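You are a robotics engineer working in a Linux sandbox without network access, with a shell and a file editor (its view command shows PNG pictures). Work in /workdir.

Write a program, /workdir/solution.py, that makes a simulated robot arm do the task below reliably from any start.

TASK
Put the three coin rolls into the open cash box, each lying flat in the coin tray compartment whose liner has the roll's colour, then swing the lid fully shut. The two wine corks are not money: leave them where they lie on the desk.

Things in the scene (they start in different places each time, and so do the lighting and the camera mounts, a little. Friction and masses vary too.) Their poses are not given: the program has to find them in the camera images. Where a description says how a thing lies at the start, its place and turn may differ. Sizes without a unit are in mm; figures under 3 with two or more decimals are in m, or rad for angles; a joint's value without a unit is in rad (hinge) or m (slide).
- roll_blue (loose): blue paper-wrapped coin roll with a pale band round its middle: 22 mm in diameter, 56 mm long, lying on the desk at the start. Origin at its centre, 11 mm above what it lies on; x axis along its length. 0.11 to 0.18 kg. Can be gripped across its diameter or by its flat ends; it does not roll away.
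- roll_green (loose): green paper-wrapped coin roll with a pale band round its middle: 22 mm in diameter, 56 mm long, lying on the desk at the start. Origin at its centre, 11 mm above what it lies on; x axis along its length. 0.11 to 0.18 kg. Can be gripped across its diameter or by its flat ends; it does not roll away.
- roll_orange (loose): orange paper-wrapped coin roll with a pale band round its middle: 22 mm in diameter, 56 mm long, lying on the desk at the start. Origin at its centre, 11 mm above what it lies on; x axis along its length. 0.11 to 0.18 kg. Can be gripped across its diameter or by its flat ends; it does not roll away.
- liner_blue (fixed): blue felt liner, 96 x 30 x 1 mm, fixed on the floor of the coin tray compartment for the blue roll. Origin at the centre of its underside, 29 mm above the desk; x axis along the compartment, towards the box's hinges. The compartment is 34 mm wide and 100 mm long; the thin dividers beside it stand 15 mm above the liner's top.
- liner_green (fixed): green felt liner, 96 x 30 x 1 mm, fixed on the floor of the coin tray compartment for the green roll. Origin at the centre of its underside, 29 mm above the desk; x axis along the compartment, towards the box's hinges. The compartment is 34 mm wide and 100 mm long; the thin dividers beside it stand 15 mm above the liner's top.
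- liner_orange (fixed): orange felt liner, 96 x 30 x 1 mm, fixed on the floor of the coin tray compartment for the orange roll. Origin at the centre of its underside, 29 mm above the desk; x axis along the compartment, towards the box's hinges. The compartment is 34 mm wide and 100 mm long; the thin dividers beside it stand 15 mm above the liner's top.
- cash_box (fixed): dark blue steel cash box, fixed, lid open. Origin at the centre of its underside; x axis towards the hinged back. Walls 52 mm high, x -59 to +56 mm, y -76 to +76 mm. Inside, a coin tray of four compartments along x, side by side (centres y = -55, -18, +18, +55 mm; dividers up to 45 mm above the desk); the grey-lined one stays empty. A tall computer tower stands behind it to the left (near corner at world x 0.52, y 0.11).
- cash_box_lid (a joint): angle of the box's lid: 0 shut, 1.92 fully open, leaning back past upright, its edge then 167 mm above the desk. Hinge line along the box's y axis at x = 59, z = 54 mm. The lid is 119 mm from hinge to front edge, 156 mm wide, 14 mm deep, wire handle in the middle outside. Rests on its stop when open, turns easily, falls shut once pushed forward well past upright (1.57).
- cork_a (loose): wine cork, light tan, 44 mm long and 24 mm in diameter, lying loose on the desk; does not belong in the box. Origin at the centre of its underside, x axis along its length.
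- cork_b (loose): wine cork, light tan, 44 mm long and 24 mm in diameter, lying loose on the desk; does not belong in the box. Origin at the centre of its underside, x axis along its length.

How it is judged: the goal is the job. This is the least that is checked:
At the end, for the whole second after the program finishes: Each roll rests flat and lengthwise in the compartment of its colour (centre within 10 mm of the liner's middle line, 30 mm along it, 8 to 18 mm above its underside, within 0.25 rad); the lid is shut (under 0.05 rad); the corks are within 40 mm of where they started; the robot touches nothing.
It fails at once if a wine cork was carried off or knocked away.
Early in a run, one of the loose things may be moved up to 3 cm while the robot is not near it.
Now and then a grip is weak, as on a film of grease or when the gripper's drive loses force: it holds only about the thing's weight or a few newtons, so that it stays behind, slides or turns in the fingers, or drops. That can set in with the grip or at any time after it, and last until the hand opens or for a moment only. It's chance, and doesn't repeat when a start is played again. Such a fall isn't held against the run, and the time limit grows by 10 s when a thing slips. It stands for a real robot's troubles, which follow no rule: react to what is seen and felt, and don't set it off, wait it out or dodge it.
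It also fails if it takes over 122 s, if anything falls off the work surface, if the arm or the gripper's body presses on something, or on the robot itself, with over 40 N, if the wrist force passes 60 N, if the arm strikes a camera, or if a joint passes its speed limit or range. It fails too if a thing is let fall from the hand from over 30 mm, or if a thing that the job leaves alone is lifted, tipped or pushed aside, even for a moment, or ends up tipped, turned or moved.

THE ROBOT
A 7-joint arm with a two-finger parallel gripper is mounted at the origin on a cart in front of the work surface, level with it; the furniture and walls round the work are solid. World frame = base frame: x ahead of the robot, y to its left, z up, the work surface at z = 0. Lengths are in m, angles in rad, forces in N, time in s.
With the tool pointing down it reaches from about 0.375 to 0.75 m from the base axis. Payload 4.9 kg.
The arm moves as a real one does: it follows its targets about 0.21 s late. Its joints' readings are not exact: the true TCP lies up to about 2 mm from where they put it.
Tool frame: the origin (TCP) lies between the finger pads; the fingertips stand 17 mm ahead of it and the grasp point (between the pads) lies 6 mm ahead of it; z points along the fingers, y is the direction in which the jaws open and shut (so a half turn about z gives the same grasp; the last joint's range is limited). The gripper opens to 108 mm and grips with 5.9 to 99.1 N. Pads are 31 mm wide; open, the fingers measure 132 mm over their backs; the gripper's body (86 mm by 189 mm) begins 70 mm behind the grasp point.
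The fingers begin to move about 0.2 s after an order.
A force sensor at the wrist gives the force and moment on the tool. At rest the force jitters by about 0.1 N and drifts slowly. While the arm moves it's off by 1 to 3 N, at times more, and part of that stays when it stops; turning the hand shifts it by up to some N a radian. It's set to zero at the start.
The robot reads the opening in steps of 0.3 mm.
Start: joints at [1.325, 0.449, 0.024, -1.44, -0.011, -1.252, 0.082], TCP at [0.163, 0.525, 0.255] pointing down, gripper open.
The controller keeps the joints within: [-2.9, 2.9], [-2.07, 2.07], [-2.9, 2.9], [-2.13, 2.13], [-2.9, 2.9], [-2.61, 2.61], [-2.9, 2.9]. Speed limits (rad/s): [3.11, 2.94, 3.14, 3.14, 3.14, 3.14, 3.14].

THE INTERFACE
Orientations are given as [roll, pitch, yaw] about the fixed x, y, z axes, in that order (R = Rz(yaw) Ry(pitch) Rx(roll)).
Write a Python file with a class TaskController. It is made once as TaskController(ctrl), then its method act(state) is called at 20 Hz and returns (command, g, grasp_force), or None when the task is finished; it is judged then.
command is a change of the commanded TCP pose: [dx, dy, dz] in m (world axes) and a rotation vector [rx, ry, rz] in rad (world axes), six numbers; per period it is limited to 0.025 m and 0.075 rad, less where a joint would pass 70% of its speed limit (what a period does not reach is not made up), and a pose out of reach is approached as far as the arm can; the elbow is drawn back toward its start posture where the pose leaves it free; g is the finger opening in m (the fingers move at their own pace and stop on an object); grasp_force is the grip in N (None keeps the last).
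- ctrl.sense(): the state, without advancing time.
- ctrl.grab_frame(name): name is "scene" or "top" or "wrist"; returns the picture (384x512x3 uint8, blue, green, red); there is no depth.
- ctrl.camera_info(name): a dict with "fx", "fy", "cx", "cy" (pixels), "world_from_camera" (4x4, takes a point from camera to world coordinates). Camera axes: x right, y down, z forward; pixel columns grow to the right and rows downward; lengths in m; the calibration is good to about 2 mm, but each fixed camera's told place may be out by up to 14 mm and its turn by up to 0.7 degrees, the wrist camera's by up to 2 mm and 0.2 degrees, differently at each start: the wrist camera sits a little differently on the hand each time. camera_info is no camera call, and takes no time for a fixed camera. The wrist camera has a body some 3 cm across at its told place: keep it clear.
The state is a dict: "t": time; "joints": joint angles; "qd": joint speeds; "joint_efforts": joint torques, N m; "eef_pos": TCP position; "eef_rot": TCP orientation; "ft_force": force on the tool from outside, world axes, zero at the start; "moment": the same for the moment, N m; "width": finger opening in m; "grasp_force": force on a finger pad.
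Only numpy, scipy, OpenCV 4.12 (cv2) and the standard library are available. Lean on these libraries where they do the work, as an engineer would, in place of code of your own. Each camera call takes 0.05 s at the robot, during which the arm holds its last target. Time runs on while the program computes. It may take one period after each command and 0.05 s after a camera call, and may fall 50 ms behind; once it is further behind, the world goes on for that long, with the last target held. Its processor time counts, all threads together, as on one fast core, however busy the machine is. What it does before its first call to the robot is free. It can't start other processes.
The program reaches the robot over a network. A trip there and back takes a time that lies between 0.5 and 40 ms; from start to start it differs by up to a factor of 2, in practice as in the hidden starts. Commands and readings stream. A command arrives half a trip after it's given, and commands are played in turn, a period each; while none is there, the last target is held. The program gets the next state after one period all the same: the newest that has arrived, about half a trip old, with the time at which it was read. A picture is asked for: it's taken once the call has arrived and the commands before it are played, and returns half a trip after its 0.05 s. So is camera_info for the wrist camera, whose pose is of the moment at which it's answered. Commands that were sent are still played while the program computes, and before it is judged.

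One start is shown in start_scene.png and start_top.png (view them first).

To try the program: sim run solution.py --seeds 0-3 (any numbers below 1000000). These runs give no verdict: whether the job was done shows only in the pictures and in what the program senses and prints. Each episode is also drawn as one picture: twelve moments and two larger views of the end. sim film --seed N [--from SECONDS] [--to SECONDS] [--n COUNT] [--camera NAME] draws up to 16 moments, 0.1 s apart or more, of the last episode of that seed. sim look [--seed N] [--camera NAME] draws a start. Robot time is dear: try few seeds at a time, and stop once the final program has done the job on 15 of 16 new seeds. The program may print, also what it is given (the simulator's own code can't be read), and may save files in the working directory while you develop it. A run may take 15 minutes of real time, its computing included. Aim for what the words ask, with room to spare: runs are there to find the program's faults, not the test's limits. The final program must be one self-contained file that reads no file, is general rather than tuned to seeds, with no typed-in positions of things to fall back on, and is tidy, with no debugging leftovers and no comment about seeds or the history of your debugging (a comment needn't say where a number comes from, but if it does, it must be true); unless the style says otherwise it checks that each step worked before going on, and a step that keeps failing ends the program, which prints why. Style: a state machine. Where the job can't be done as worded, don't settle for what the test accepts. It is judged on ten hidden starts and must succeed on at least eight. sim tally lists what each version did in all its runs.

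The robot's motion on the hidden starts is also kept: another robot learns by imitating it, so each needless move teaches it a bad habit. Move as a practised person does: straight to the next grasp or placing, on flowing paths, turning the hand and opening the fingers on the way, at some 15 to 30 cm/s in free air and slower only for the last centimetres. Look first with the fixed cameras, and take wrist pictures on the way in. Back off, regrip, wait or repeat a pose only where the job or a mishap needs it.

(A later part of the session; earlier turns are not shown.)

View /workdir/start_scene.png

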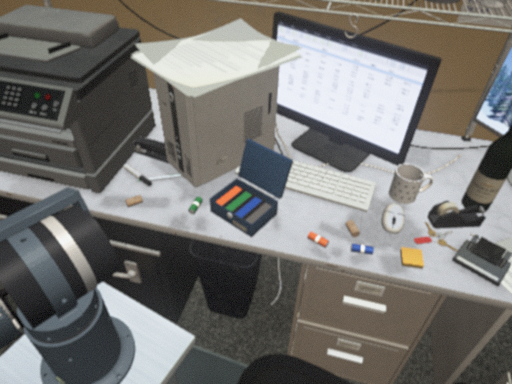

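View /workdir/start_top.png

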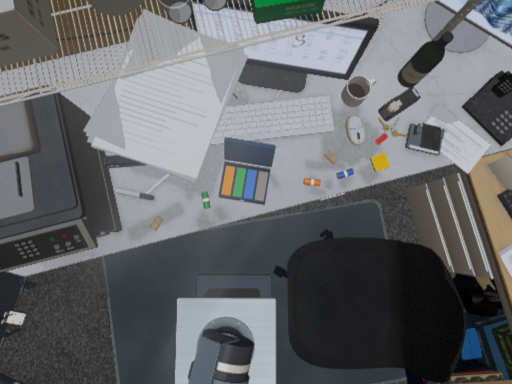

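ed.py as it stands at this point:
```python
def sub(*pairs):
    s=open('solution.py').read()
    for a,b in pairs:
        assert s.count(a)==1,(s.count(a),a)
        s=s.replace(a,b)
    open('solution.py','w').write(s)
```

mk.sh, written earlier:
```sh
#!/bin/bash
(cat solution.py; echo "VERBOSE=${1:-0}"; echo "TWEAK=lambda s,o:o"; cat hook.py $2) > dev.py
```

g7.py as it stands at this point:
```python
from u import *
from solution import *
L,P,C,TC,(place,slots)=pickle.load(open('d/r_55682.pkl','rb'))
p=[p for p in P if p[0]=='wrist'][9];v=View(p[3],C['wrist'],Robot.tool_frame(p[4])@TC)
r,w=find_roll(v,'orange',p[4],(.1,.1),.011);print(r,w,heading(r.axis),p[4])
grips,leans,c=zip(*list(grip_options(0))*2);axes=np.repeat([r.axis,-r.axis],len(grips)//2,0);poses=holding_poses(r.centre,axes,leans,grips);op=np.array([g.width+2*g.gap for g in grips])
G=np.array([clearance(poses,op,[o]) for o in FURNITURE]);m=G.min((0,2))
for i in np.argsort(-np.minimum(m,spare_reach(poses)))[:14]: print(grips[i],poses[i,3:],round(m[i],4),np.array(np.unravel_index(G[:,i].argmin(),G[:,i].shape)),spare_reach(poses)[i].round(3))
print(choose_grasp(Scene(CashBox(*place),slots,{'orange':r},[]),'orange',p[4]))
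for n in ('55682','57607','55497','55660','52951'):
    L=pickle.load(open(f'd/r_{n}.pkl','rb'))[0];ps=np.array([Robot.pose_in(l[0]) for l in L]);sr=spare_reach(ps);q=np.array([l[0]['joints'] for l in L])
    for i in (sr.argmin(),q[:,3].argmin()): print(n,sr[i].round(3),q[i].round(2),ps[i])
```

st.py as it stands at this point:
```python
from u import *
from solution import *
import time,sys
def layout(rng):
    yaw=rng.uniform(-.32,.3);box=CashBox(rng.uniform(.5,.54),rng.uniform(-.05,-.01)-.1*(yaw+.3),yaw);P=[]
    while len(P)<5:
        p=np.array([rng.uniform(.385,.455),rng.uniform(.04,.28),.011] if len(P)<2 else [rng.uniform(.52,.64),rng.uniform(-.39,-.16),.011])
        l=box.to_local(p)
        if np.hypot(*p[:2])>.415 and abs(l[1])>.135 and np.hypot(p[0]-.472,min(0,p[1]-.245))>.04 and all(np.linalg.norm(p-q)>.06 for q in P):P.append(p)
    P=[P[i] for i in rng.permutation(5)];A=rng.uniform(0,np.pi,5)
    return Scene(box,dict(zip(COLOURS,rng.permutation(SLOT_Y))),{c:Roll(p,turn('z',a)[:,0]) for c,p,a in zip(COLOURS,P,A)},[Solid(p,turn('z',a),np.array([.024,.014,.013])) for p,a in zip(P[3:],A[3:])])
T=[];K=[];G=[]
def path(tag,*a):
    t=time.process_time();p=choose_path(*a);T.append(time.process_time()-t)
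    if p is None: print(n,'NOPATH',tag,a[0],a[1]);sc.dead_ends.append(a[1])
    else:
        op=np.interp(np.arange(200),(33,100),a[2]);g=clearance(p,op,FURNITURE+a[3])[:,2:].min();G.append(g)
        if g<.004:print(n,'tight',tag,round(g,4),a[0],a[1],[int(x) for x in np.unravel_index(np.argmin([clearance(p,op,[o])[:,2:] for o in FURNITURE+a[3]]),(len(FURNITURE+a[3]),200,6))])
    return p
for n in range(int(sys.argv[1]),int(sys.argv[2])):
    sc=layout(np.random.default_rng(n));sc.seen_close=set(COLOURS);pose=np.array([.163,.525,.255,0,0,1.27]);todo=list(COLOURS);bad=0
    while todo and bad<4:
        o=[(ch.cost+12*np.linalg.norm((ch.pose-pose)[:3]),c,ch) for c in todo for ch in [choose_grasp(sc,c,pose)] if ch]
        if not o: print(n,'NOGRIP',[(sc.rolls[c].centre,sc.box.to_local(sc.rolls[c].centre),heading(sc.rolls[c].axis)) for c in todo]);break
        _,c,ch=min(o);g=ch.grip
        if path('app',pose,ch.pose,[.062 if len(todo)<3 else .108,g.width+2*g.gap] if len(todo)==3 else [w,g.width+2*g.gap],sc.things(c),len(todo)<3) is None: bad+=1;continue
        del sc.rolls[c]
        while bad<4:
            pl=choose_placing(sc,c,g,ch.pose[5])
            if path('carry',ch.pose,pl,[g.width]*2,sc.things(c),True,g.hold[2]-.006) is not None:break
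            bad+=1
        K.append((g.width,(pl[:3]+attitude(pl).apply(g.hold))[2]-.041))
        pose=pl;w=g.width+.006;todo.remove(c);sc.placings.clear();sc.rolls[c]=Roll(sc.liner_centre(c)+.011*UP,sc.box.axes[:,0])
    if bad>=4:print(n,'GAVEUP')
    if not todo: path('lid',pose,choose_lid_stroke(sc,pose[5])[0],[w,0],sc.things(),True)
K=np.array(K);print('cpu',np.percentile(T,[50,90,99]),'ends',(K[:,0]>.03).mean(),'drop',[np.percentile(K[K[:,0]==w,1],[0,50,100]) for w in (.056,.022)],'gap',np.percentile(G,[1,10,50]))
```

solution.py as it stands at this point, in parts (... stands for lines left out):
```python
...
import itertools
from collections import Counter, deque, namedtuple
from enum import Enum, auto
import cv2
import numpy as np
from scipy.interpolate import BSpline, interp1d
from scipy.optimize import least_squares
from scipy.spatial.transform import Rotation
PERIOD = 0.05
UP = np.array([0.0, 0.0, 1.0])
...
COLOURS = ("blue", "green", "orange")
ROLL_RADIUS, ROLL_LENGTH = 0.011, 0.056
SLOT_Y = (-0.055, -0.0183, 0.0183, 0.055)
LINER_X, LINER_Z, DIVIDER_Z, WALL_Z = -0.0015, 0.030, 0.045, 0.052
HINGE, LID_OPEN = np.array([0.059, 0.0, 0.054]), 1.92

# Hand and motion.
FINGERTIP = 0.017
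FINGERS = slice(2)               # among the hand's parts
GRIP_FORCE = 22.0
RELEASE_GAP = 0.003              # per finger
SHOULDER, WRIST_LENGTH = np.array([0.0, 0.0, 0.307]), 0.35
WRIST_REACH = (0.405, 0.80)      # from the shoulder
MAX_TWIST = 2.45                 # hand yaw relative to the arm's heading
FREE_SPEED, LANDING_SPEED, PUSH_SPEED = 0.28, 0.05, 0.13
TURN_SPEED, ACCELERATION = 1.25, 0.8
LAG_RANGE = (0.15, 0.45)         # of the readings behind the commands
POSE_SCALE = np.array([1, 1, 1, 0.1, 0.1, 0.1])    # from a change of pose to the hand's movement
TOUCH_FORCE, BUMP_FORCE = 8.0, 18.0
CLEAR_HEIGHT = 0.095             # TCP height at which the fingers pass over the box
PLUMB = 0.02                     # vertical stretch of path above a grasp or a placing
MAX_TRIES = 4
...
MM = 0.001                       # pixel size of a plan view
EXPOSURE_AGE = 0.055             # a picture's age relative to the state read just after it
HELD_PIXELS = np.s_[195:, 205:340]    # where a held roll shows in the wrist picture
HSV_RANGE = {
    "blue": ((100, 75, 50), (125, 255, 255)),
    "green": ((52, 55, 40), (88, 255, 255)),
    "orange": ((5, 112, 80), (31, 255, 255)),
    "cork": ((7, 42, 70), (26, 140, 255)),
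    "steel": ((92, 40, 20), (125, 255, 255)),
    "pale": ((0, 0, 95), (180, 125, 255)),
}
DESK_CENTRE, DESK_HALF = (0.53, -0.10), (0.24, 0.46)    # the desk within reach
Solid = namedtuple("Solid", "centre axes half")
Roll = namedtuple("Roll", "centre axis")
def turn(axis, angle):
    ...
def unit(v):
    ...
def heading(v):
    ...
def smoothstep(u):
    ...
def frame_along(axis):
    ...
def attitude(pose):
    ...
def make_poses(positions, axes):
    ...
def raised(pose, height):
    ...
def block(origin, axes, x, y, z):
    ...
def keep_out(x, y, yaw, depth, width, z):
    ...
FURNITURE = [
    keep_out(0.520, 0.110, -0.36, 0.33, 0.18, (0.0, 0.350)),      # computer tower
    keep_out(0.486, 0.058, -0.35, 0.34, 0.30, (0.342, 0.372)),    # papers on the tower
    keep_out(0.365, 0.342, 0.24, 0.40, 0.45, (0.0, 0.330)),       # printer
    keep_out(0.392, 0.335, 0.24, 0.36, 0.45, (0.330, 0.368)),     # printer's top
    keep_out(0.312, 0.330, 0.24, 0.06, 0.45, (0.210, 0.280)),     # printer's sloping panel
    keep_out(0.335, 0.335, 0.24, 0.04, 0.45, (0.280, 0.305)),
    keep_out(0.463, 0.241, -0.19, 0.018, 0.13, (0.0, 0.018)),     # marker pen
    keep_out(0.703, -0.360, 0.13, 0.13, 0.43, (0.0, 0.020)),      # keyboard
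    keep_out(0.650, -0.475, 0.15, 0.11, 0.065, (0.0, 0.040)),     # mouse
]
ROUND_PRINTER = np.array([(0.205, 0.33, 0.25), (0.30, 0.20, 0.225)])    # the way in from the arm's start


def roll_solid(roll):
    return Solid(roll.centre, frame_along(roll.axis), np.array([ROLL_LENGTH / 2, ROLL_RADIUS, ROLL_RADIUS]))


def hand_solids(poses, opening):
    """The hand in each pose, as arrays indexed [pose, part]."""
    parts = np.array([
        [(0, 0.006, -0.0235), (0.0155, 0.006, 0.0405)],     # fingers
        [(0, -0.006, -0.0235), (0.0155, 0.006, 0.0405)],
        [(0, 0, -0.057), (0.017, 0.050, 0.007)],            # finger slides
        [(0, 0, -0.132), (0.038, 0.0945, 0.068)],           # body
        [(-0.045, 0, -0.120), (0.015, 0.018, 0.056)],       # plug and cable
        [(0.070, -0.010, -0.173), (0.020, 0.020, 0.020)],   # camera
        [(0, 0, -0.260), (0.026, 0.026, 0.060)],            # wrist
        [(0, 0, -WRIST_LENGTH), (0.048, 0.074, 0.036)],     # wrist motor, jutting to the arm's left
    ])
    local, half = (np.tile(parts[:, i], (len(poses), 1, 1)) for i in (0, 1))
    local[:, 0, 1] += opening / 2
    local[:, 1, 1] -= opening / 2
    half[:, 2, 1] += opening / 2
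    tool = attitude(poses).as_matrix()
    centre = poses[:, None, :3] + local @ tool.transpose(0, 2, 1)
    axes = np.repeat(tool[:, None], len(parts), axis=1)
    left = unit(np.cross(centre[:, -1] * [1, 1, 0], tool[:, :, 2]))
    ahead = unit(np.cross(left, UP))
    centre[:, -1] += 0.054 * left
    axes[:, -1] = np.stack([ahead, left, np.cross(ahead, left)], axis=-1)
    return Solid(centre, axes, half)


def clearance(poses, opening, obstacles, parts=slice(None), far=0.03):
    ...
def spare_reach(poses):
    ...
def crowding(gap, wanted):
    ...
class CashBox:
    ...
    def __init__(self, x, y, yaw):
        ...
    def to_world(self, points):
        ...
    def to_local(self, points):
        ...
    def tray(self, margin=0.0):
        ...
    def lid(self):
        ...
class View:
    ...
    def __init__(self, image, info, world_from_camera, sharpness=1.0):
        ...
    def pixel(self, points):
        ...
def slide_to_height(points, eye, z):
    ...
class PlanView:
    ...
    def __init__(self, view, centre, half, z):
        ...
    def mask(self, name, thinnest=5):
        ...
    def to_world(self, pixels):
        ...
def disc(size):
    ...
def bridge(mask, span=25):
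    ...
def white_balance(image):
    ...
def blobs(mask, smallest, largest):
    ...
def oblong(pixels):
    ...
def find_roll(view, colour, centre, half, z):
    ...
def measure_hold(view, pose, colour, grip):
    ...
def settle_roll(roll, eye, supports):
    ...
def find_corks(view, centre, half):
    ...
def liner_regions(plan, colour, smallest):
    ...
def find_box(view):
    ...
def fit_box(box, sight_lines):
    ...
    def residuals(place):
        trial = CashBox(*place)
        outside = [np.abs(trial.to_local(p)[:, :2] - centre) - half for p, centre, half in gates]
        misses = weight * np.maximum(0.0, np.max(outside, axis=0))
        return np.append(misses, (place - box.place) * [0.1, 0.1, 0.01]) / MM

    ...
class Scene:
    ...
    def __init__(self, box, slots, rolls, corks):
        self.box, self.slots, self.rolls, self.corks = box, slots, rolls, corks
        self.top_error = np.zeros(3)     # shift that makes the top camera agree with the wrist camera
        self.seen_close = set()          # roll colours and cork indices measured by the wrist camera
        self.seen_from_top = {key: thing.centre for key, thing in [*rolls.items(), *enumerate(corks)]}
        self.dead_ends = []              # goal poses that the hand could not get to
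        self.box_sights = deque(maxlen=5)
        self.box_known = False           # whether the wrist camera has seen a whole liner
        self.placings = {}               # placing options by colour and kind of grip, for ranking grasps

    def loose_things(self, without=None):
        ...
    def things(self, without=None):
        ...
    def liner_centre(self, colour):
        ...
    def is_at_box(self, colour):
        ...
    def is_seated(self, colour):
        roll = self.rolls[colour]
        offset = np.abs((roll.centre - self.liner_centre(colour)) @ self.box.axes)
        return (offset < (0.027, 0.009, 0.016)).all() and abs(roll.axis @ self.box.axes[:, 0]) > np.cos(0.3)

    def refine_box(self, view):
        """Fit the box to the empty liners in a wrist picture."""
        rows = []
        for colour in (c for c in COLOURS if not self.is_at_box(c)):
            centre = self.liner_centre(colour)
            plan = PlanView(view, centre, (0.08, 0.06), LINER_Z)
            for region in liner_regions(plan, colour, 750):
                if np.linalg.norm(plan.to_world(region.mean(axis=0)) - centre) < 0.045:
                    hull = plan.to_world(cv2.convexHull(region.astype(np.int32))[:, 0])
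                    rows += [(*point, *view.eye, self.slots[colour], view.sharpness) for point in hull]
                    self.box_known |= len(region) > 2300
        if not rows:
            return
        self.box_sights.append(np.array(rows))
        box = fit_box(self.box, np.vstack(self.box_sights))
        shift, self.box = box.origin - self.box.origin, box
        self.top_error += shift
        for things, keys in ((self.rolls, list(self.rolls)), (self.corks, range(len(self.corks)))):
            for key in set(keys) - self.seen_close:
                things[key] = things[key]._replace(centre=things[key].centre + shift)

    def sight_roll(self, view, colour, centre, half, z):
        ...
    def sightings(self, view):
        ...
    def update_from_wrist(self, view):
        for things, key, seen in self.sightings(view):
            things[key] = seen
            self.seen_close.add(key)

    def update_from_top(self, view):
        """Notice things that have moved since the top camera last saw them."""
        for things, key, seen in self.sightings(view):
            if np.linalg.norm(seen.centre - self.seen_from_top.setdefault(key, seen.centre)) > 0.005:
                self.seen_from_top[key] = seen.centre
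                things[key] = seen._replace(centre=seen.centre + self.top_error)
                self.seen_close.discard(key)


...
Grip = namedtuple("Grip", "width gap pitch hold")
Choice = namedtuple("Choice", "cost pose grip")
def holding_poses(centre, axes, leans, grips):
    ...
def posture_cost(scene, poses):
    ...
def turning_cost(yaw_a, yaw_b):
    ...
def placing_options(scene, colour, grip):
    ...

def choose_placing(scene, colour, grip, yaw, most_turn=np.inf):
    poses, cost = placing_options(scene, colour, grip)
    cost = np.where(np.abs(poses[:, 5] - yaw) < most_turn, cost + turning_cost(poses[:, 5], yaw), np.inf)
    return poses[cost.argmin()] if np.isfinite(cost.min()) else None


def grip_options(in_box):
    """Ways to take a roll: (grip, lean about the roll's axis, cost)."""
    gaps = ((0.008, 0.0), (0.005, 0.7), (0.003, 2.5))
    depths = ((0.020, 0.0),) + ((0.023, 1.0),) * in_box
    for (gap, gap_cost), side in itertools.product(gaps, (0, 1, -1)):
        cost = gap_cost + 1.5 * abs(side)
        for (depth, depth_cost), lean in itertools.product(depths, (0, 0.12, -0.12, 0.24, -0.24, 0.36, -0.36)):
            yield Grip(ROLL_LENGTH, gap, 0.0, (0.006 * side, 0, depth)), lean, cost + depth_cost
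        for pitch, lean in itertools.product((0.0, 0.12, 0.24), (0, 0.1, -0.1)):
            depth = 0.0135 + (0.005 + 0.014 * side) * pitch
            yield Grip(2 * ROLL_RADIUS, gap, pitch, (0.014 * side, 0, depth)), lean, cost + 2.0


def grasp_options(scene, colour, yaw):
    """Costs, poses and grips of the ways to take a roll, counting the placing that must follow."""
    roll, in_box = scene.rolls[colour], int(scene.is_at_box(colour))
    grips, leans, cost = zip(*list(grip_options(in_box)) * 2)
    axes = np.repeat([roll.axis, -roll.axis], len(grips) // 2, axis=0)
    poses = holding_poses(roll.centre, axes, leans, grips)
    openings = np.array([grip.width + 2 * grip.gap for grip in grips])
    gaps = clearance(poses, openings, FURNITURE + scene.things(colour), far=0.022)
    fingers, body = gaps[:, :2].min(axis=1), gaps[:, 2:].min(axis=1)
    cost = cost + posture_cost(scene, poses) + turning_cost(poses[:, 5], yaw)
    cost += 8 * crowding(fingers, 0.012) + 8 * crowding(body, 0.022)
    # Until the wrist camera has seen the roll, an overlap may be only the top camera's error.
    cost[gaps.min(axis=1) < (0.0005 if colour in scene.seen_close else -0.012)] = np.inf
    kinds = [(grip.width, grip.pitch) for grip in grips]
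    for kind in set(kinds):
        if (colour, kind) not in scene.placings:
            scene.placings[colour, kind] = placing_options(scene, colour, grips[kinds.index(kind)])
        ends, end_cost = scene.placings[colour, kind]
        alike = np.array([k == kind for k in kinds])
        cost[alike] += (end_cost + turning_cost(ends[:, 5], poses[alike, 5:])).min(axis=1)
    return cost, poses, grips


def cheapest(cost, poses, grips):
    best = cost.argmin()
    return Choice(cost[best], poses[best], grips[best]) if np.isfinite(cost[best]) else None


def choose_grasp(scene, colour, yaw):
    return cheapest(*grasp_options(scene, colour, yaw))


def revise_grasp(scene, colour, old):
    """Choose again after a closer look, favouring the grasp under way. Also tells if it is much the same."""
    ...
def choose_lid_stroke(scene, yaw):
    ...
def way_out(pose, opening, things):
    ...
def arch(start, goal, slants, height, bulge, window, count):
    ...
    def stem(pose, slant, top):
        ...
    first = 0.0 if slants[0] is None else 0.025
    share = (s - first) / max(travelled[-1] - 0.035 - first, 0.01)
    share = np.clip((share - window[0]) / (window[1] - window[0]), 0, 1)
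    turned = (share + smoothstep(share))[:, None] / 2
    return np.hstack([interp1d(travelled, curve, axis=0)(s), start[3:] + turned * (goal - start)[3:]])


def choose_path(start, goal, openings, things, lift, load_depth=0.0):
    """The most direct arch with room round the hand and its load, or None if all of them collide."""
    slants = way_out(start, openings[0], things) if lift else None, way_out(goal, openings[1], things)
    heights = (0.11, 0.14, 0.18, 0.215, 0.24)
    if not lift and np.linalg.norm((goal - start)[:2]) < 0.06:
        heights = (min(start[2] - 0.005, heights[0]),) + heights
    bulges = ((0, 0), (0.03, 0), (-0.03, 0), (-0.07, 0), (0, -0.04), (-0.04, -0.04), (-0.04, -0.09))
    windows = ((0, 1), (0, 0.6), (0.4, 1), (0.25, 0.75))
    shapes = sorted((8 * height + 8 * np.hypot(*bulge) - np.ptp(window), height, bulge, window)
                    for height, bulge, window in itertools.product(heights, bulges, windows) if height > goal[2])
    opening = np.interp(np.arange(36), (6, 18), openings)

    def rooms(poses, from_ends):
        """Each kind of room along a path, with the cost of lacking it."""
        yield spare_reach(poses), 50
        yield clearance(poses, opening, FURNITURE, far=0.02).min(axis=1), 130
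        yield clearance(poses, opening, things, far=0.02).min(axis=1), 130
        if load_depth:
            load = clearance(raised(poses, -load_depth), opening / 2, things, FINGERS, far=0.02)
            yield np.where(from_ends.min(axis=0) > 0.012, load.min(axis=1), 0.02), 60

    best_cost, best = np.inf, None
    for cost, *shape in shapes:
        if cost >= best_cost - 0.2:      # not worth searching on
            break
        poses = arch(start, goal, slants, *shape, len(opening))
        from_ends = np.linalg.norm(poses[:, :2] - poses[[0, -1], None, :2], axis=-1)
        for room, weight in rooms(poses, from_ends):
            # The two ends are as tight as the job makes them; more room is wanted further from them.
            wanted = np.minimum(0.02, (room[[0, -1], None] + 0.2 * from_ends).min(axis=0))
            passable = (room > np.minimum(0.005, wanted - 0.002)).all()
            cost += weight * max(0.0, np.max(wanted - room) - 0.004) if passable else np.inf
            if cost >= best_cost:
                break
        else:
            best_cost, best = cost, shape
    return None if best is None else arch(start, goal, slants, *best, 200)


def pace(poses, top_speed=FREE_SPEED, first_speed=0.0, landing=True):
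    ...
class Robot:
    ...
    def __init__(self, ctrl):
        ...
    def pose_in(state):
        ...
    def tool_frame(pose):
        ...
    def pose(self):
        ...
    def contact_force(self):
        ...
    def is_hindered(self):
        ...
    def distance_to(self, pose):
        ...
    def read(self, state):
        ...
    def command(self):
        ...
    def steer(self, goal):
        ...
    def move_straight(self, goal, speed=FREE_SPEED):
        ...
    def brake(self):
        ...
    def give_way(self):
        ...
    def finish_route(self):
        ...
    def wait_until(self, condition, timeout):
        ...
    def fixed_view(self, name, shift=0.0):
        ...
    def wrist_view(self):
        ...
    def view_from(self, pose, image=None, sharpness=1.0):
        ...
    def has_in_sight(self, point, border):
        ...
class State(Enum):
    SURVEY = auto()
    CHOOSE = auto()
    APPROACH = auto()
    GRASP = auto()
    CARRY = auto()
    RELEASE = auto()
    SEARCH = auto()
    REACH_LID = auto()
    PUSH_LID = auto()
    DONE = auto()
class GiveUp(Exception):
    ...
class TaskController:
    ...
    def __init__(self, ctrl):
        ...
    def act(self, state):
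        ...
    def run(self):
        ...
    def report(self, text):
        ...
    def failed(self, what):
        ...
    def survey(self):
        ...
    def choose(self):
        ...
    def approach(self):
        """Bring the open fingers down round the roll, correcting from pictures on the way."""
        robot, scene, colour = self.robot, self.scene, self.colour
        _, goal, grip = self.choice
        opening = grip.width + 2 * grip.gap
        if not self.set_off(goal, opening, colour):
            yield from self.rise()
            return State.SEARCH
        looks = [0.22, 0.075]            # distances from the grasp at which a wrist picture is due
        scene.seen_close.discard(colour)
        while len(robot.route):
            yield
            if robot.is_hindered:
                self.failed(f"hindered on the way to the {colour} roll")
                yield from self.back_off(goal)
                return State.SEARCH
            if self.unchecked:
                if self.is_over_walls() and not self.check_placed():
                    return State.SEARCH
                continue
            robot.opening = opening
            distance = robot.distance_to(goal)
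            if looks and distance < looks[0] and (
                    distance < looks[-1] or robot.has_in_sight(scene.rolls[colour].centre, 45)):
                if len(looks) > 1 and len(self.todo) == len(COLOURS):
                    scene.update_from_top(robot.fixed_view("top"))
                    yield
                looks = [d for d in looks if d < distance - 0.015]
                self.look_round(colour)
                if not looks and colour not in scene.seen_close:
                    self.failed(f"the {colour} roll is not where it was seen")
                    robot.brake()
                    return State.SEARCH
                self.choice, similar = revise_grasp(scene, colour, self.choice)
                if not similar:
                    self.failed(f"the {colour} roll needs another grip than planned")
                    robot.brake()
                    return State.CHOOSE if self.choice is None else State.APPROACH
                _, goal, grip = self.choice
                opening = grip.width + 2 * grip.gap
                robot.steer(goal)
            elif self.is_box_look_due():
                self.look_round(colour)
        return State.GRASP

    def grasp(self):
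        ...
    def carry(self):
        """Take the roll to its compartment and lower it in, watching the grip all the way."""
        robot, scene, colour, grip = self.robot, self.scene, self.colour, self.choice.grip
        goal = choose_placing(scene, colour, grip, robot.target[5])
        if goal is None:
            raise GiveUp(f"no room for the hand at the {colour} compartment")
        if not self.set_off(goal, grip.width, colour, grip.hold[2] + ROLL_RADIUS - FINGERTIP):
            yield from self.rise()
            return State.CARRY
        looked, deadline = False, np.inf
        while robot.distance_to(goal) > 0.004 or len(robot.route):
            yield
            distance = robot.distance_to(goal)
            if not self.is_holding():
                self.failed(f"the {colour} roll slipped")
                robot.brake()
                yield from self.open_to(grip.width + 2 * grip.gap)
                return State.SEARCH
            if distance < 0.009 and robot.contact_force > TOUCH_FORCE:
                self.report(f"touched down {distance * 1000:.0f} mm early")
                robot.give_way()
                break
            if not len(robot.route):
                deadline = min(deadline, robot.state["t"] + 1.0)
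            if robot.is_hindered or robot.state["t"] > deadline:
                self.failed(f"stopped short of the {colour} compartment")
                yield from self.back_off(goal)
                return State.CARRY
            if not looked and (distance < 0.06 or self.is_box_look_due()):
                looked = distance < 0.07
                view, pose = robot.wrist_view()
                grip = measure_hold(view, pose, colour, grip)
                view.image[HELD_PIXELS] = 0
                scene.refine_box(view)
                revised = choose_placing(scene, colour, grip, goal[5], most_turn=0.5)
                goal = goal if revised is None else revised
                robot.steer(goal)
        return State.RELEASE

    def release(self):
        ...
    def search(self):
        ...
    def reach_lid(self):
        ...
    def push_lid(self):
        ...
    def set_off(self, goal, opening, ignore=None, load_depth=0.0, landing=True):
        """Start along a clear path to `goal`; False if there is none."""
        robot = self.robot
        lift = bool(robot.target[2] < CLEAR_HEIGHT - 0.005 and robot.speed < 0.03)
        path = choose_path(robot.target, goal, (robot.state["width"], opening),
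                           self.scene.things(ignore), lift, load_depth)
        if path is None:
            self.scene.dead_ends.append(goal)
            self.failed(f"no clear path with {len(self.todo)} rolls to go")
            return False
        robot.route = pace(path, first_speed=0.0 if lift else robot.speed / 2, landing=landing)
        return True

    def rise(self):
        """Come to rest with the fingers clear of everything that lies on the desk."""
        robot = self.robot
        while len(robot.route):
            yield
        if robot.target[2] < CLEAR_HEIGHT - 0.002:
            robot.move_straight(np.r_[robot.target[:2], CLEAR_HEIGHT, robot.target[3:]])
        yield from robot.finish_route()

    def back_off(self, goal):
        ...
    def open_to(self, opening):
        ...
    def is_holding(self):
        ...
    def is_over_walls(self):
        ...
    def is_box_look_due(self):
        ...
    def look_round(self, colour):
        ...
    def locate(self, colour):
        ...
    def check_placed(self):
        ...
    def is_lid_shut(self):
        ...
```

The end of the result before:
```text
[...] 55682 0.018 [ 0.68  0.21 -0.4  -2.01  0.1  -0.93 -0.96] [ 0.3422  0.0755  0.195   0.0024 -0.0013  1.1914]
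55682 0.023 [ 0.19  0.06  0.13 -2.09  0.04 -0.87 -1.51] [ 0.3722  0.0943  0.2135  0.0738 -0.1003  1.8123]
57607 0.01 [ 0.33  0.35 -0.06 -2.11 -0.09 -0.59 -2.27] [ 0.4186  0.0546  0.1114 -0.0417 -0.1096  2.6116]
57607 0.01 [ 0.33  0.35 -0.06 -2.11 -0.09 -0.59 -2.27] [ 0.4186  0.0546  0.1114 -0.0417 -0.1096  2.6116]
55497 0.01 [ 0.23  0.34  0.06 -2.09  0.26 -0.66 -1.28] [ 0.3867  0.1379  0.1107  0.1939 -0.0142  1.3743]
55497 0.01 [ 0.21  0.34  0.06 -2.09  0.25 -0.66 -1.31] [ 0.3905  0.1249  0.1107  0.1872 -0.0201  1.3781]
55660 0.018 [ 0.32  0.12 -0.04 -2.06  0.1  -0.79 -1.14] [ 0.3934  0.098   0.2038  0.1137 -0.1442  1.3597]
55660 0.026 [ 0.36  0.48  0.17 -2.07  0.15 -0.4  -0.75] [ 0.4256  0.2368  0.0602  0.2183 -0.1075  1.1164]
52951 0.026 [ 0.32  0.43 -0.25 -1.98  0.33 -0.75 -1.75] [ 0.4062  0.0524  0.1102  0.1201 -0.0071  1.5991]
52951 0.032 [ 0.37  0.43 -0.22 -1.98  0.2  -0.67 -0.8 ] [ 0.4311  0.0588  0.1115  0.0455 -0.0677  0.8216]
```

```bash
cd /workdir; python3 - <<'E'
from ed import sub
s=open('solution.py').read()
i=s.index('def grip_options(');j=s.index('def choose_grasp(')
s=s[:i]+'''def grip_options(in_box):
    """Ways to take a roll: (grip, lean about its axis, skew that the closing pads turn out of it, cost)."""
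    gaps = ((0.008, 0.0, 0.0), (0.005, 0.0, 0.7), (0.003, 0.0, 2.5))      # gap, skew, cost
    skewed = ((0.011, 0.35, 1.8), (0.011, -0.35, 1.8))
    depths = ((0.020, 0.0), (0.023, 1.0)) if in_box else ((0.020, 0.0),)
    for side in (0, 1, -1):
        for (gap, skew, cost), (depth, extra), lean in itertools.product(gaps, depths, np.arange(-3, 4) * 0.12):
            grip = Grip(ROLL_LENGTH, gap, 0.0, (0.006 * side, 0, depth))
            yield grip, lean, skew, cost + extra + 1.5 * abs(side)
        for (gap, skew, cost), pitch, lean in itertools.product(gaps + skewed, (0.0, 0.12, 0.24), (0, 0.1, -0.1)):
            grip = Grip(2 * ROLL_RADIUS, gap, pitch, (0.014 * side, 0, 0.013 + (0.005 + 0.014 * side) * pitch))
            yield grip, lean, skew, cost + 2.0 + 1.5 * abs(side)


'''+s[j:]
open('solution.py','w').write(s)
sub(('''    roll, in_box = scene.rolls[colour], int(scene.is_at_box(colour))
    grips, leans, cost = zip(*list(grip_options(in_box)) * 2)
    axes = np.repeat([roll.axis, -roll.axis], len(grips) // 2, axis=0)
''','''    roll = scene.rolls[colour]
    grips, leans, skews, cost = zip(*list(grip_options(scene.is_at_box(colour))) * 2)
    axes = Rotation.from_euler("z", skews).apply(np.repeat([roll.axis, -roll.axis], len(grips) // 2, axis=0))
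'''),
('''    cost[gaps.min(axis=1) < (-0.001 if colour in scene.seen_close else -0.012)] = np.inf
''','''    doubt = 0.0 if colour in scene.seen_close else 0.012
    above_desk = clearance(poses, openings, [DESK], FINGERS, far=0.004).min(axis=1)
    cost[(fingers + doubt < -0.001) | (body + doubt < 0.002) | (above_desk < 0.003)] = np.inf
'''),
("ROUND_PRINTER = ","DESK = keep_out(0.0, -1.0, 0.0, 1.0, 2.0, (-0.03, 0.0))\nROUND_PRINTER = "),
("(0.038, 0.0945, 0.068)","(0.033, 0.0945, 0.068)"),("(0.405, 0.80) ","(0.410, 0.80) "),("GRIP_FORCE = 22.0","GRIP_FORCE = 18.0"),
('''            passable = (room > np.minimum(0.005, wanted - 0.002)).all()
            cost += weight * max(0.0, np.max(wanted - room) - 0.004) if passable else np.inf
''','''            squeeze = np.max(np.minimum(0.007, wanted - 0.002) - room)
            cost += weight * (max(0.0, np.max(wanted - room) - 0.004) + 8 * max(0.0, squeeze))
            if room.min() < min(0.001, wanted.min() - 0.002):
                cost = np.inf
'''),
# box knowledge
('''        shift, self.box = box.origin - self.box.origin, box
        self.top_error += shift
''','''        self.correct_top(box.origin - self.box.origin)
        self.box = box

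    def correct_top(self, shift):
        """Shift the loose things that only the top camera has measured."""
        self.top_error += shift
'''),
('''        for things, key, seen in self.sightings(view):
            things[key] = seen
            self.seen_close.add(key)
''','''        """Measure the things in sight. Until the box is seen, they also tell the top camera's error."""
        errors = []
        for things, key, seen in self.sightings(view):
            things[key] = seen
            self.seen_close.add(key)
            if key in self.in_last_top_view:
                errors.append(seen.centre - self.seen_from_top[key])
        if errors and not self.box_known and np.ptp(errors, axis=0).max() < 0.008:
            shift = (np.mean(errors, axis=0) - self.top_error) * [1, 1, 0]
            self.correct_top(shift)
            self.box = CashBox(*(self.box.place + shift))
'''),
('''last saw them."""
        for things, key, seen in self.sightings(view):
''','''last saw them."""
        self.in_last_top_view = set()
        for things, key, seen in self.sightings(view):
            self.in_last_top_view.add(key)
'''),
("self.seen_from_top.setdefault(key, seen.centre)","self.seen_from_top[key]"),
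("        self.dead_ends = []","        self.in_last_top_view = set()\n        self.dead_ends = []"),
("[0.1, 0.1, 0.01]","[0.05, 0.05, 0.03]"),
('''                if len(looks) > 1 and len(self.todo) == len(COLOURS):
                    scene.update_from_top(robot.fixed_view("top"))
                    yield
''',''),
("        scene.seen_close.discard(colour)\n","        top_look_due = len(self.todo) == len(COLOURS)\n        scene.seen_close.discard(colour)\n"),
("            if looks and distance < looks[0] and (",'''            if top_look_due and distance < 0.24:
                top_look_due = False
                scene.update_from_top(robot.fixed_view("top"))
            elif looks and distance < looks[0] and ('''),
('''    return poses[cost.argmin()] if''','''    if not scene.box_known and scene.slots[colour] == SLOT_Y[-1]:
        cost += 1.2 * (attitude(poses).apply((1, 0, 0)) @ scene.box.axes[:, 1] > 0.5)    # camera facing away
    return poses[cost.argmin()] if'''),
("things, lift, load_depth=0.0):","things, lift, load_depth=0.0, lowest=0.0):"),
('''windows) if height > goal[2])''','''windows)
                    if height > max(goal[2], lowest))'''),
("lift, load_depth)\n","lift, load_depth, lowest)\n"),
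("        path = choose_path(robot","        lowest = 0.13 if load_depth and not self.scene.box_known else 0.0    # to see the box past the load\n        path = choose_path(robot"),
("        looked, deadline = False, np.inf\n","        start, looked, deadline = robot.target, False, np.inf\n"),
('''            if distance < 0.009 and robot.contact_force''','''            if robot.distance_to(start) < 0.002 and robot.distance_to(robot.target) < 0.02:
                continue                 # the grip itself presses on the desk at first
            if distance < 0.009 and robot.contact_force'''),
('''            robot.move_straight(np.r_[robot.target[:2], CLEAR_HEIGHT, robot.target[3:]])
''','''            slant = way_out(robot.target, robot.state["width"], self.scene.things(self.colour))
            climb = np.linspace(0, CLEAR_HEIGHT - robot.target[2], 40)[:, None]
            poses = raised(robot.target, climb)
            poses[:, :2] += slant[:2] * np.maximum(0.0, climb - PLUMB)
            robot.route = pace(poses, landing=False)
'''),
("(0.027, 0.009, 0.016)","(0.027, 0.010, 0.016)"),
)
E
sed -i 's/grips,leans,c=zip/grips,leans,_,c=zip/' g7.py; python3 g7.py | grep Choice
sed -i 's/    P=\[P\[i\] for i in rng.permutation(5)\];/    P=[P[i] for i in rng.permutation(5)];q=P[0]+turn("z",rng.uniform(0,6.3))[:,0]*rng.uniform(.015,.03)\n    if all(np.linalg.norm(q-p)>.055 for p in P[1:]) and abs(box.to_local(q)[1])>.115 and np.hypot(q[0]-.472,min(0,q[1]-.245))>.036:P[0]=q\n    /' st.py
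export OMP_NUM_THREADS=1; for i in 0 1 2 3; do python3 st.py $((i*60)) $((i*60+60)) > d/st$i.txt 2>&1 & done; wait; cat d/st?.txt | cut -c1-200
```

```text
Choice(cost=np.float64(15.843451242927754), pose=array([ 0.4782,  0.1968,  0.0239,  0.084 , -0.0543,  2.5673]), grip=Grip(width=0.022, gap=0.011, pitch=0.0, hold=(-0.014, 0, 0.013)))
34 tight app 0.0028 [ 0.5112 -0.0881  0.0678  0.064  -0.126   1.2583] [ 0.4306  0.1562  0.031   0.     -0.      1.1168] [0, 199, 1]
34 tight carry 0.0028 [ 0.4306  0.1562  0.031   0.     -0.      1.1168] [ 0.5427  0.01    0.0724  0.1475 -0.1939  1.2674] [0, 0, 1]
cpu [0.0156 0.0473 0.1874] ends 0.7277777777777777 drop [array([0.006, 0.009, 0.012]), array([0.011, 0.017, 0.022])] gap [0.0053 0.0065 0.0074]
63 tight app 0.0033 [ 0.5323 -0.0588  0.0698  0.1028 -0.0969 -1.5385] [ 0.4674  0.1466  0.0319  0.0123 -0.2397  0.0514] [0, 115, 1]
83 tight app 0.0033 [ 0.4903 -0.0939  0.071   0.     -0.     -0.1238] [ 0.4074  0.2608  0.0239  0.0859 -0.0511 -0.5366] [2, 199, 1]
83 tight carry 0.0033 [ 0.4074  0.2608  0.0239  0.0859 -0.0511 -0.5366] [ 0.4891  0.0094  0.0677  0.1985 -0.0247 -0.1238] [2, 0, 1]
99 tight app 0.0036 [ 0.5159 -0.0084  0.0698  0.0995 -0.1003 -1.572 ] [ 0.4453  0.1993  0.0239  0.047  -0.0883 -1.0817] [0, 117, 1]
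113 NOGRIP [(array([0.4123, 0.2987, 0.011 ]), array([-0.1843,  0.3066,  0.011 ]), np.float64(1.9806719675440687))]
cpu [0.0147 0.0567 0.2198] ends 0.7262569832402235 drop [array([0.006, 0.007, 0.012]), array([0.01 , 0.017, 0.024])] gap [0.0043 0.0065 0.0074]
132 tight app 0.004 [ 0.5278 -0.0154  0.0692  0.0746 -0.12    1.3442] [0.4123 0.2688 0.029  0.1814 0.1571 2.2845] [3, 197, 5]
132 tight carry 0.004 [0.4123 0.2688 0.029  0.1814 0.1571 2.2845] [ 0.5194 -0.051   0.0692  0.0746 -0.12    1.3442] [3, 0, 5]
142 tight app 0.0007 [ 0.5116  0.0251  0.0724  0.1497 -0.1922  1.2787] [ 0.6054 -0.2125  0.0276 -0.0354  0.3583  0.0985] [17, 172, 1]
142 tight carry -0.0 [ 0.6054 -0.2125  0.0276 -0.0354  0.3583  0.0985] [ 0.5029 -0.0018  0.0676  0.1497 -0.1922  1.2787] [17, 26, 1]
cpu [0.0154 0.0621 0.2165] ends 0.7277777777777777 drop [array([0.006, 0.009, 0.014]), array([0.011, 0.017, 0.023])] gap [0.0051 0.0065 0.0074]
184 NOGRIP [(array([0.3902, 0.2734, 0.011 ]), array([-0.2142,  0.2332,  0.011 ]), np.float64(2.132221875179597))]
188 tight app 0.0036 [ 0.5168 -0.0383  0.0698  0.0711 -0.1221  1.3154] [ 0.6386 -0.2047  0.0304 -0.0009  0.24    0.0038] [17, 167, 1]
188 tight carry 0.0027 [ 0.6386 -0.2047  0.0304 -0.0009  0.24    0.0038] [ 0.508  -0.0713  0.0678  0.0711 -0.1221  1.3154] [17, 26, 1]
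207 tight carry 0.0038 [ 0.4131  0.2247  0.0244  0.15   -0.043   0.5942] [ 0.5067  0.0226  0.0772  0.1789 -0.149  -0.1608] [0, 199, 1]
207 tight lid 0.0038 [ 0.5067  0.0226  0.0772  0.1789 -0.149  -0.1608] [ 0.6498 -0.1069  0.1642  0.2967 -0.0445 -0.1487] [0, 0, 1]
208 tight app 0.0029 [ 0.5274 -0.1178  0.064   0.     -0.      0.2716] [ 0.4128  0.2717  0.0239  0.0683 -0.073  -0.8187] [3, 199, 5]
208 tight carry 0.0029 [ 0.4128  0.2717  0.0239  0.0683 -0.073  -0.8187] [ 0.5041 -0.0863  0.071   0.     -0.      0.2716] [3, 0, 5]
213 tight app 0.0038 [ 0.517  -0.0224  0.0698  0.1081 -0.091  -1.4823] [ 0.3844  0.2684  0.0301  0.1043 -0.0593  1.0538] [2, 199, 3]
213 tight carry 0.0038 [ 0.3844  0.2684  0.0301  0.1043 -0.0593  1.0538] [ 0.5205 -0.0625  0.0692  0.1081 -0.091   1.6593] [2, 0, 3]
230 tight app -0.0004 [ 0.5283  0.0366  0.0724  0.148  -0.1935 -1.8716] [ 0.3881  0.2336  0.0309  0.0252 -0.1173  0.2116] [0, 53, 1]
cpu [0.014  0.0457 0.227 ] ends 0.7653631284916201 drop [array([0.006, 0.007, 0.013]), array([0.01 , 0.017, 0.023])] gap [0.0036 0.0065 0.0074]
```

```bash
cd /workdir; python3 - <<'E'
from ed import sub
sub(("itertools.product(gaps + skewed, (0.0, 0.12, 0.24), (0, 0.1, -0.1))","itertools.product(gaps + skewed, pitches, (0, 0.1, -0.1))"),
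("    depths = (","    pitches = (0.0, 0.12, 0.24, -0.18)       # the last one leans the hand towards the lid when placing\n    depths = ("),
("cost + 2.0 + 1.5 * abs(side)","cost + 2.0 + 1.5 * abs(side) + 3.0 * (pitch < 0)"))
E
cat > ib.py <<'E'
import sys;sys.argv=['',0,0]
exec(open('st.py').read().split('T=[];')[0])
res={}
for n in range(240):
    rng=np.random.default_rng(n);sc=layout(rng);sc.seen_close=set(COLOURS)
    yaw=rng.normal(0,.25) if n%3 else rng.uniform(0,3)
    p=sc.box.to_world((rng.uniform(-.035,.01),rng.uniform(-.115,.115),.04));r=settle_roll(Roll(p,turn('z',yaw+sc.box.place[2])[:,0]),p+UP,sc.box.tray())
    sc.rolls['blue']=r;t=time.process_time();ch=choose_grasp(sc,'blue',np.r_[p,0,0,-1.5]);t=time.process_time()-t
    k=('desk' if r.centre[2]<.015 else 'sloped' if abs(r.axis[2])>.2 else 'in' if r.centre[2]<.045 else 'top');res.setdefault(k,[]).append(ch is not None)
    if ch is None and len(sys.argv)<9:print(k,sc.box.to_local(r.centre).round(3),round(yaw,2),round(r.axis[2],2))
print({k:(len(v),np.mean(v).round(2)) for k,v in res.items()},t)
E
export OMP_NUM_THREADS=1; python3 st.py 110 115 | cut -c1-200; python3 st.py 182 186| cut -c1-200; python3 ib.py | sort | tail -70
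```

```text
113 NOGRIP [(array([0.4123, 0.2987, 0.011 ]), array([-0.1843,  0.3066,  0.011 ]), np.float64(1.9806719675440687))]
cpu [0.0165 0.1143 0.2522] ends 0.7857142857142857 drop [array([0.007, 0.007, 0.012]), array([0.014, 0.017, 0.023])] gap [0.006  0.0065 0.0074]
184 NOGRIP [(array([0.3902, 0.2734, 0.011 ]), array([-0.2142,  0.2332,  0.011 ]), np.float64(2.132221875179597))]
cpu [0.0134 0.0316 0.0579] ends 0.9090909090909091 drop [array([0.007, 0.008, 0.009]), array([0.017, 0.017, 0.017])] gap [0.0062 0.0065 0.0065]
desk [-0.022  0.1    0.011] 0.21 0.0
desk [-0.024  0.102  0.011] -0.17 0.0
desk [-0.026  0.097  0.011] 0.04 0.0
desk [-0.027  0.098  0.011] 0.64 0.0
desk [-0.027  0.111  0.011] 0.13 0.0
desk [-0.032  0.091  0.011] -0.31 0.0
desk [-0.034  0.088  0.011] 0.02 0.0
desk [-0.035  0.093  0.011] -0.02 0.0
desk [0.    0.1   0.011] 0.08 0.0
desk [0.004 0.086 0.011] -0.21 0.0
desk [0.004 0.1   0.011] 2.89 0.0
desk [0.009 0.092 0.011] 0.3 0.0
in [ 0.005 -0.057  0.041] 0.06 0.0
in [ 0.006 -0.055  0.041] -0.08 0.0
in [ 0.007 -0.023  0.041] -0.17 0.0
in [ 0.008 -0.052  0.041] 2.85 0.0
in [ 0.009 -0.019  0.041] -0.07 0.0
in [ 0.009 -0.022  0.041] 0.03 0.0
in [ 0.01  -0.017  0.041] 0.11 0.0
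in [-0.     0.026  0.041] -0.06 0.0
in [-0.004  0.011  0.041] -0.04 0.0
in [-0.004  0.061  0.041] 0.26 0.0
in [-0.006  0.012  0.041] 0.09 0.0
in [-0.006 -0.022  0.041] -0.24 0.0
in [-0.007  0.06   0.041] 0.13 0.0
in [-0.007 -0.023  0.041] -0.03 0.0
in [-0.01  -0.02   0.041] 0.11 0.0
in [-0.01  -0.052  0.041] 0.39 0.0
in [-0.011 -0.049  0.041] -0.03 0.0
in [-0.013  0.054  0.041] 0.01 0.0
in [-0.015 -0.049  0.041] -0.02 0.0
in [-0.018  0.018  0.041] 0.07 0.0
in [-0.018  0.059  0.041] 0.22 0.0
in [-0.019  0.02   0.041] 0.14 0.0
in [-0.019 -0.024  0.041] -0.22 0.0
in [-0.02  -0.053  0.041] 0.35 0.0
in [-0.021  0.018  0.041] -0.09 0.0
in [-0.021  0.062  0.041] 0.09 0.0
in [-0.021 -0.052  0.041] 0.2 0.0
in [-0.022  0.057  0.041] -0.19 0.0
in [-0.022 -0.058  0.041] 0.2 0.0
in [-0.023  0.015  0.041] -0.14 0.0
in [-0.023  0.056  0.041] 0.31 0.0
in [0.003 0.023 0.041] 0.02 0.0
in [0.003 0.056 0.041] -0.05 0.0
in [0.007 0.053 0.041] -0.24 0.0
in [0.009 0.02  0.041] 0.21 0.0
in [0.009 0.055 0.041] -0.16 0.0
sloped [-0.004  0.081  0.059] 0.21 -0.62
sloped [-0.004  0.081  0.061] -0.16 0.62
sloped [-0.008  0.047  0.049] -0.23 0.33
sloped [-0.009  0.096  0.049] 1.83 -0.62
sloped [-0.012  0.065  0.059] 2.51 0.6
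sloped [-0.014  0.088  0.055] 1.57 -0.62
sloped [-0.014 -0.048  0.049] 0.25 0.33
sloped [-0.015  0.095  0.049] 1.4 -0.62
sloped [-0.017  0.089  0.045] 2.69 -0.62
sloped [-0.022  0.081  0.061] 0.28 -0.62
sloped [-0.026  0.006  0.055] 0.92 -0.51
sloped [-0.026  0.102  0.045] 1.71 -0.62
sloped [-0.028  0.042  0.055] 2.82 -0.51
sloped [-0.03   0.009  0.053] 0.75 -0.45
sloped [-0.03   0.097  0.045] 2.26 -0.62
sloped [0.005 0.049 0.049] -0.31 0.33
sloped [0.005 0.065 0.057] -0.39 -0.57
sloped [0.005 0.094 0.049] 2.17 -0.62
sloped [0.006 0.044 0.055] 1.23 -0.51
sloped [0.007 0.081 0.061] 0.18 -0.62
sloped [0.01  0.066 0.057] -0.25 -0.57
{'sloped': (74, np.float64(0.72)), 'top': (66, np.float64(1.0)), 'in': (52, np.float64(0.31)), 'desk': (48, np.float64(0.56))} 0.08008341699999733
```

```bash
cd /workdir; python3 - <<'E'
from ed import sub
s=open('solution.py').read()
i=s.index('def grip_options(');j=s.index('def choose_grasp(')
s=s[:i]+'''def grip_options(in_box):
    """Ways to take a roll: (grip, lean about its axis, misfit, cost).

    The misfit is how far the hand is turned off the roll's axis, sideways and upwards.
    It helps in tight places; the closing pads then turn the roll into line.
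    """
    square = [(gap, (0.0, 0.0), cost) for gap, cost in ((0.008, 0.0), (0.005, 0.7), (0.003, 2.5))]
    skewed = [(0.011, (skew, 0.0), 1.8) for skew in (0.36, -0.36)]
    tilted = [(0.004, (0.0, tilt), 2.0) for tilt in (0.09, -0.09, 0.18, -0.18)] if in_box else []
    depths = (0.020, 0.023) if in_box else (0.020,)
    for side in (0, 1, -1):
        for (gap, misfit, cost), depth, lean in itertools.product(square + tilted, depths, np.arange(-3, 4) * 0.12):
            if depth + abs(misfit[1]) * ROLL_LENGTH / 2 < FINGERTIP + ROLL_RADIUS - 0.0025:
                grip = Grip(ROLL_LENGTH, gap, 0.0, (0.006 * side, 0, depth))
                yield grip, lean, misfit, cost + 1.5 * abs(side) + (depth > depths[0])
        for (gap, misfit, cost), pitch, lean in itertools.product(square + skewed, (0, 0.12, 0.24), (0, 0.1, -0.1)):
            grip = Grip(2 * ROLL_RADIUS, gap, pitch, (0.014 * side, 0, 0.013 + (0.005 + 0.014 * side) * pitch))
            yield grip, lean, misfit, cost + 1.5 * abs(side) + 2.0


'''+s[j:]
open('solution.py','w').write(s)
sub(('''    grips, leans, skews, cost =''','''    x, y, z = scene.box.to_local(roll.centre)
    if scene.is_at_box(colour) and LINER_Z < z < DIVIDER_Z and abs(roll.axis[2]) < 0.1:
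        # On a compartment's floor the fingers only fit along its middle.
        roll = Roll(scene.box.to_world((x, min(SLOT_Y, key=lambda slot: abs(slot - y)), z)), scene.box.axes[:, 0])
    grips, leans, misfits, cost ='''),
('''    axes = Rotation.from_euler("z", skews).apply(np.repeat([roll.axis, -roll.axis], len(grips) // 2, axis=0))
''','''    axes = np.repeat([roll.axis, -roll.axis], len(grips) // 2, axis=0)
    axes = unit(axes + np.array(misfits) @ frame_along(roll.axis)[:, 1:].T)
'''))
E
export OMP_NUM_THREADS=1; python3 ib.py | tail -1
cat > drop.py <<'E'
def TWEAK(s,o):
    d=s.__dict__.setdefault('dropped',{});r=s.robot
    if s.cur=='carry' and len(r.route):
        k=s.colour;p=s.scene.box.to_local(r.pose[:3])
        if k not in d and abs(p[1])<(0.13,0.058,0.03)[(len(d)+int(s.name))%3] and p[2]>0.06: d[k]=r.state['t'];print('FORCED DROP',k,p)
        if k in d and r.state['t']-d[k]<0.2: return o[0],s.choice.grip.width+0.0035,o[2]
    return o
E
./mk.sh 0; sim run dev.py --seeds 7,8; ./mk.sh 1 drop.py; cp dev.py devdrop.py; sim run devdrop.py --seeds 10
```

```text
{'sloped': (74, np.float64(0.76)), 'top': (66, np.float64(1.0)), 'in': (52, np.float64(0.75)), 'desk': (48, np.float64(0.58))} 0.11482984599999924
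seed 7: ran (27.7 s, 0.19 s of it while the program computed)
  peaks (forces smoothed over 0.04 s; joint_speed as a share of its limit): {'wrist_N': 4.41, 'joint_speed': 0.35}
  printed:
    id 55682
      4.6 [grasp] green c2.0 [ 0.5323 -0.2638  0.031   0.     -0.      1.1108] (0.056, 0.008, 0.0) (0.0, 0, 0.02)
      7.1 [release] [-0.007  -0.0221  0.0723] [ 0.0818 -0.1145  1.4038] w0.0558 F0.4
      7.8 s  the green roll lies in its compartment
     10.1 [grasp] blue c2.7 [ 0.6121 -0.3377  0.031   0.     -0.     -0.1693] (0.056, 0.008, 0.0) (0.0, 0, 0.02)
     13.2 [release] [-0.0075  0.0494  0.0722] [ 0.0819 -0.1141  1.4057] w0.0558 F0.5
     14.0 s  the blue roll lies in its compartment
     16.0 s  the orange roll is not where it was seen
     16.0 [search] 
     18.4 [grasp] orange c15.8 [ 0.4815  0.1985  0.0239  0.0737 -0.0676  2.3989] (0.022, 0.011, 0) (-0.014, 0, 0.013)
     22.1 [release] [ 0.0087 -0.0522  0.0737] [ 0.0004  0.0005 -0.1667] w0.0226 F0.6
     22.8 s  the orange roll lies in its compartment
     26.3 s  done: the rolls are in their compartments and the lid is shut
    max stray 0.0055 force 7.3 q4 -2.10 q7 1.95
seed 8: ran (26.02 s, 0.28 s of it while the program computed)
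  peaks (forces smoothed over 0.04 s; joint_speed as a share of its limit): {'wrist_N': 10.17, 'joint_speed': 0.39}
  printed:
    id 57607
      3.3 [grasp] green c2.7 [ 0.4122  0.2382  0.0309  0.0914 -0.0777  0.8665] (0.056, 0.008, 0.0) (0.0, 0, 0.02)
      7.5 [release] [-0.0069  0.0524  0.0777] [ 0.1142 -0.082  -1.4011] w0.0558 F0.6
      8.2 s  the green roll lies in its compartment
     12.8 [grasp] blue c2.2 [ 0.4516  0.1475  0.0309 -0.0539 -0.1072  2.6756] (0.056, 0.008, 0.0) (0.0, 0, 0.02)
     15.7 [release] [-0.0069 -0.0148  0.0717] [ 0.0169 -0.0982  1.7381] w0.0558 F0.3
     16.4 s  the blue roll lies in its compartment
     18.0 [grasp] orange c5.3 [ 0.6202 -0.2589  0.0239 -0.0234 -0.0972  1.3341] (0.022, 0.008, 0) (0.0, 0, 0.013)
     20.6 [release] [-0.005  -0.0528  0.0735] [0.0006 0.0007 0.1678] w0.0229 F0.7
     21.2 s  the orange roll lies in its compartment
     24.7 s  done: the rolls are in their compartments and the lid is shut
    max stray 0.0056 force 10.4 q4 -2.12 q7 2.17
seed 7 drawn, picture: /workdir/pics/film_18_7.png
seed 8 drawn, picture: /workdir/pics/film_18_8.png
2 run
seed 10: ran (25.5 s, 0.22 s of it while the program computed)
  peaks (forces smoothed over 0.04 s; joint_speed as a share of its limit): {'wrist_N': 8.64, 'joint_speed': 0.36}
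  printed:
    id 66563
      0.0 [survey] 
      0.0 [choose] 
      0.0 [approach] orange c1.9 [ 0.6355 -0.2903  0.031   0.     -0.      1.7163] (0.056, 0.008, 0.0) (0.0, 0, 0.02)
         look 0.28 False [ 0.6306 -0.2959  0.011 ] 0.145 box [ 0.5271 -0.0634  6.0662]
         look 0.2 True [ 0.6189 -0.286   0.011 ] 0.149 box [ 0.5271 -0.0634  6.0662]
         look 0.18 True [ 0.6202 -0.2865  0.011 ] 0.144 box [ 0.5271 -0.0634  6.0662]
      5.0 [grasp] orange c1.4 [ 0.6202 -0.2865  0.031   0.     -0.      1.7152] (0.056, 0.008, 0.0) (0.0, 0, 0.02)
      5.4 [carry] 
      7.5 [release] [-0.007  -0.0526  0.0706] [-0.0204 -0.0971  1.3566] w0.0558 F0.5
      7.8 [choose] 
      7.8 [approach] green c3.2 [ 0.583  -0.4083  0.031   0.     -0.      0.0338] (0.056, 0.008, 0.0) (0.0, 0, 0.02)
      8.2 s  the orange roll lies in its compartment
         look 0.19 True [ 0.5857 -0.4051  0.011 ] 1.617 box [ 0.5289 -0.0634  6.0677]
     10.3 [grasp] green c2.5 [ 0.5857 -0.4051  0.031   0.     -0.      0.0458] (0.056, 0.008, 0.0) (0.0, 0, 0.02)
     10.8 [carry] 
    FORCED DROP green [-0.0046 -0.0173  0.1122]
     13.2 s  the green roll slipped
     13.9 [search] 
     14.5 s  the green roll lies in its compartment
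     14.5 [choose] 
     14.5 [approach] blue c7.3 [ 0.6133 -0.2198  0.0276  0.2315 -0.2757  0.6983] (0.056, 0.008, 0.0) (0.006, 0, 0.02)
         look 0.19 True [ 0.6195 -0.2134  0.011 ] 2.273 box [ 0.5289 -0.0633  6.0673]
         look 0.13 True [ 0.6212 -0.214   0.011 ] 2.27 box [ 0.5292 -0.0628  6.0708]
     16.9 [grasp] blue c5.7 [ 0.6115 -0.2222  0.0276  0.2316 -0.2756  0.6989] (0.056, 0.008, 0.0) (0.006, 0, 0.02)
     17.3 [carry] 
    FORCED DROP blue [ 0.0235 -0.1273  0.1112]
     19.1 s  the blue roll slipped
     19.9 [search] 
     20.4 s  the blue roll lies in its compartment
     20.4 [choose] 
     20.4 [reach_lid] 
     21.8 [push_lid] 
     24.1 s  done: the rolls are in their compartments and the lid is shut
    max stray 0.0052 force 9.2 q4 -2.00 q7 2.11
seed 10 drawn, picture: /workdir/pics/film_19_10.png
1 run
```

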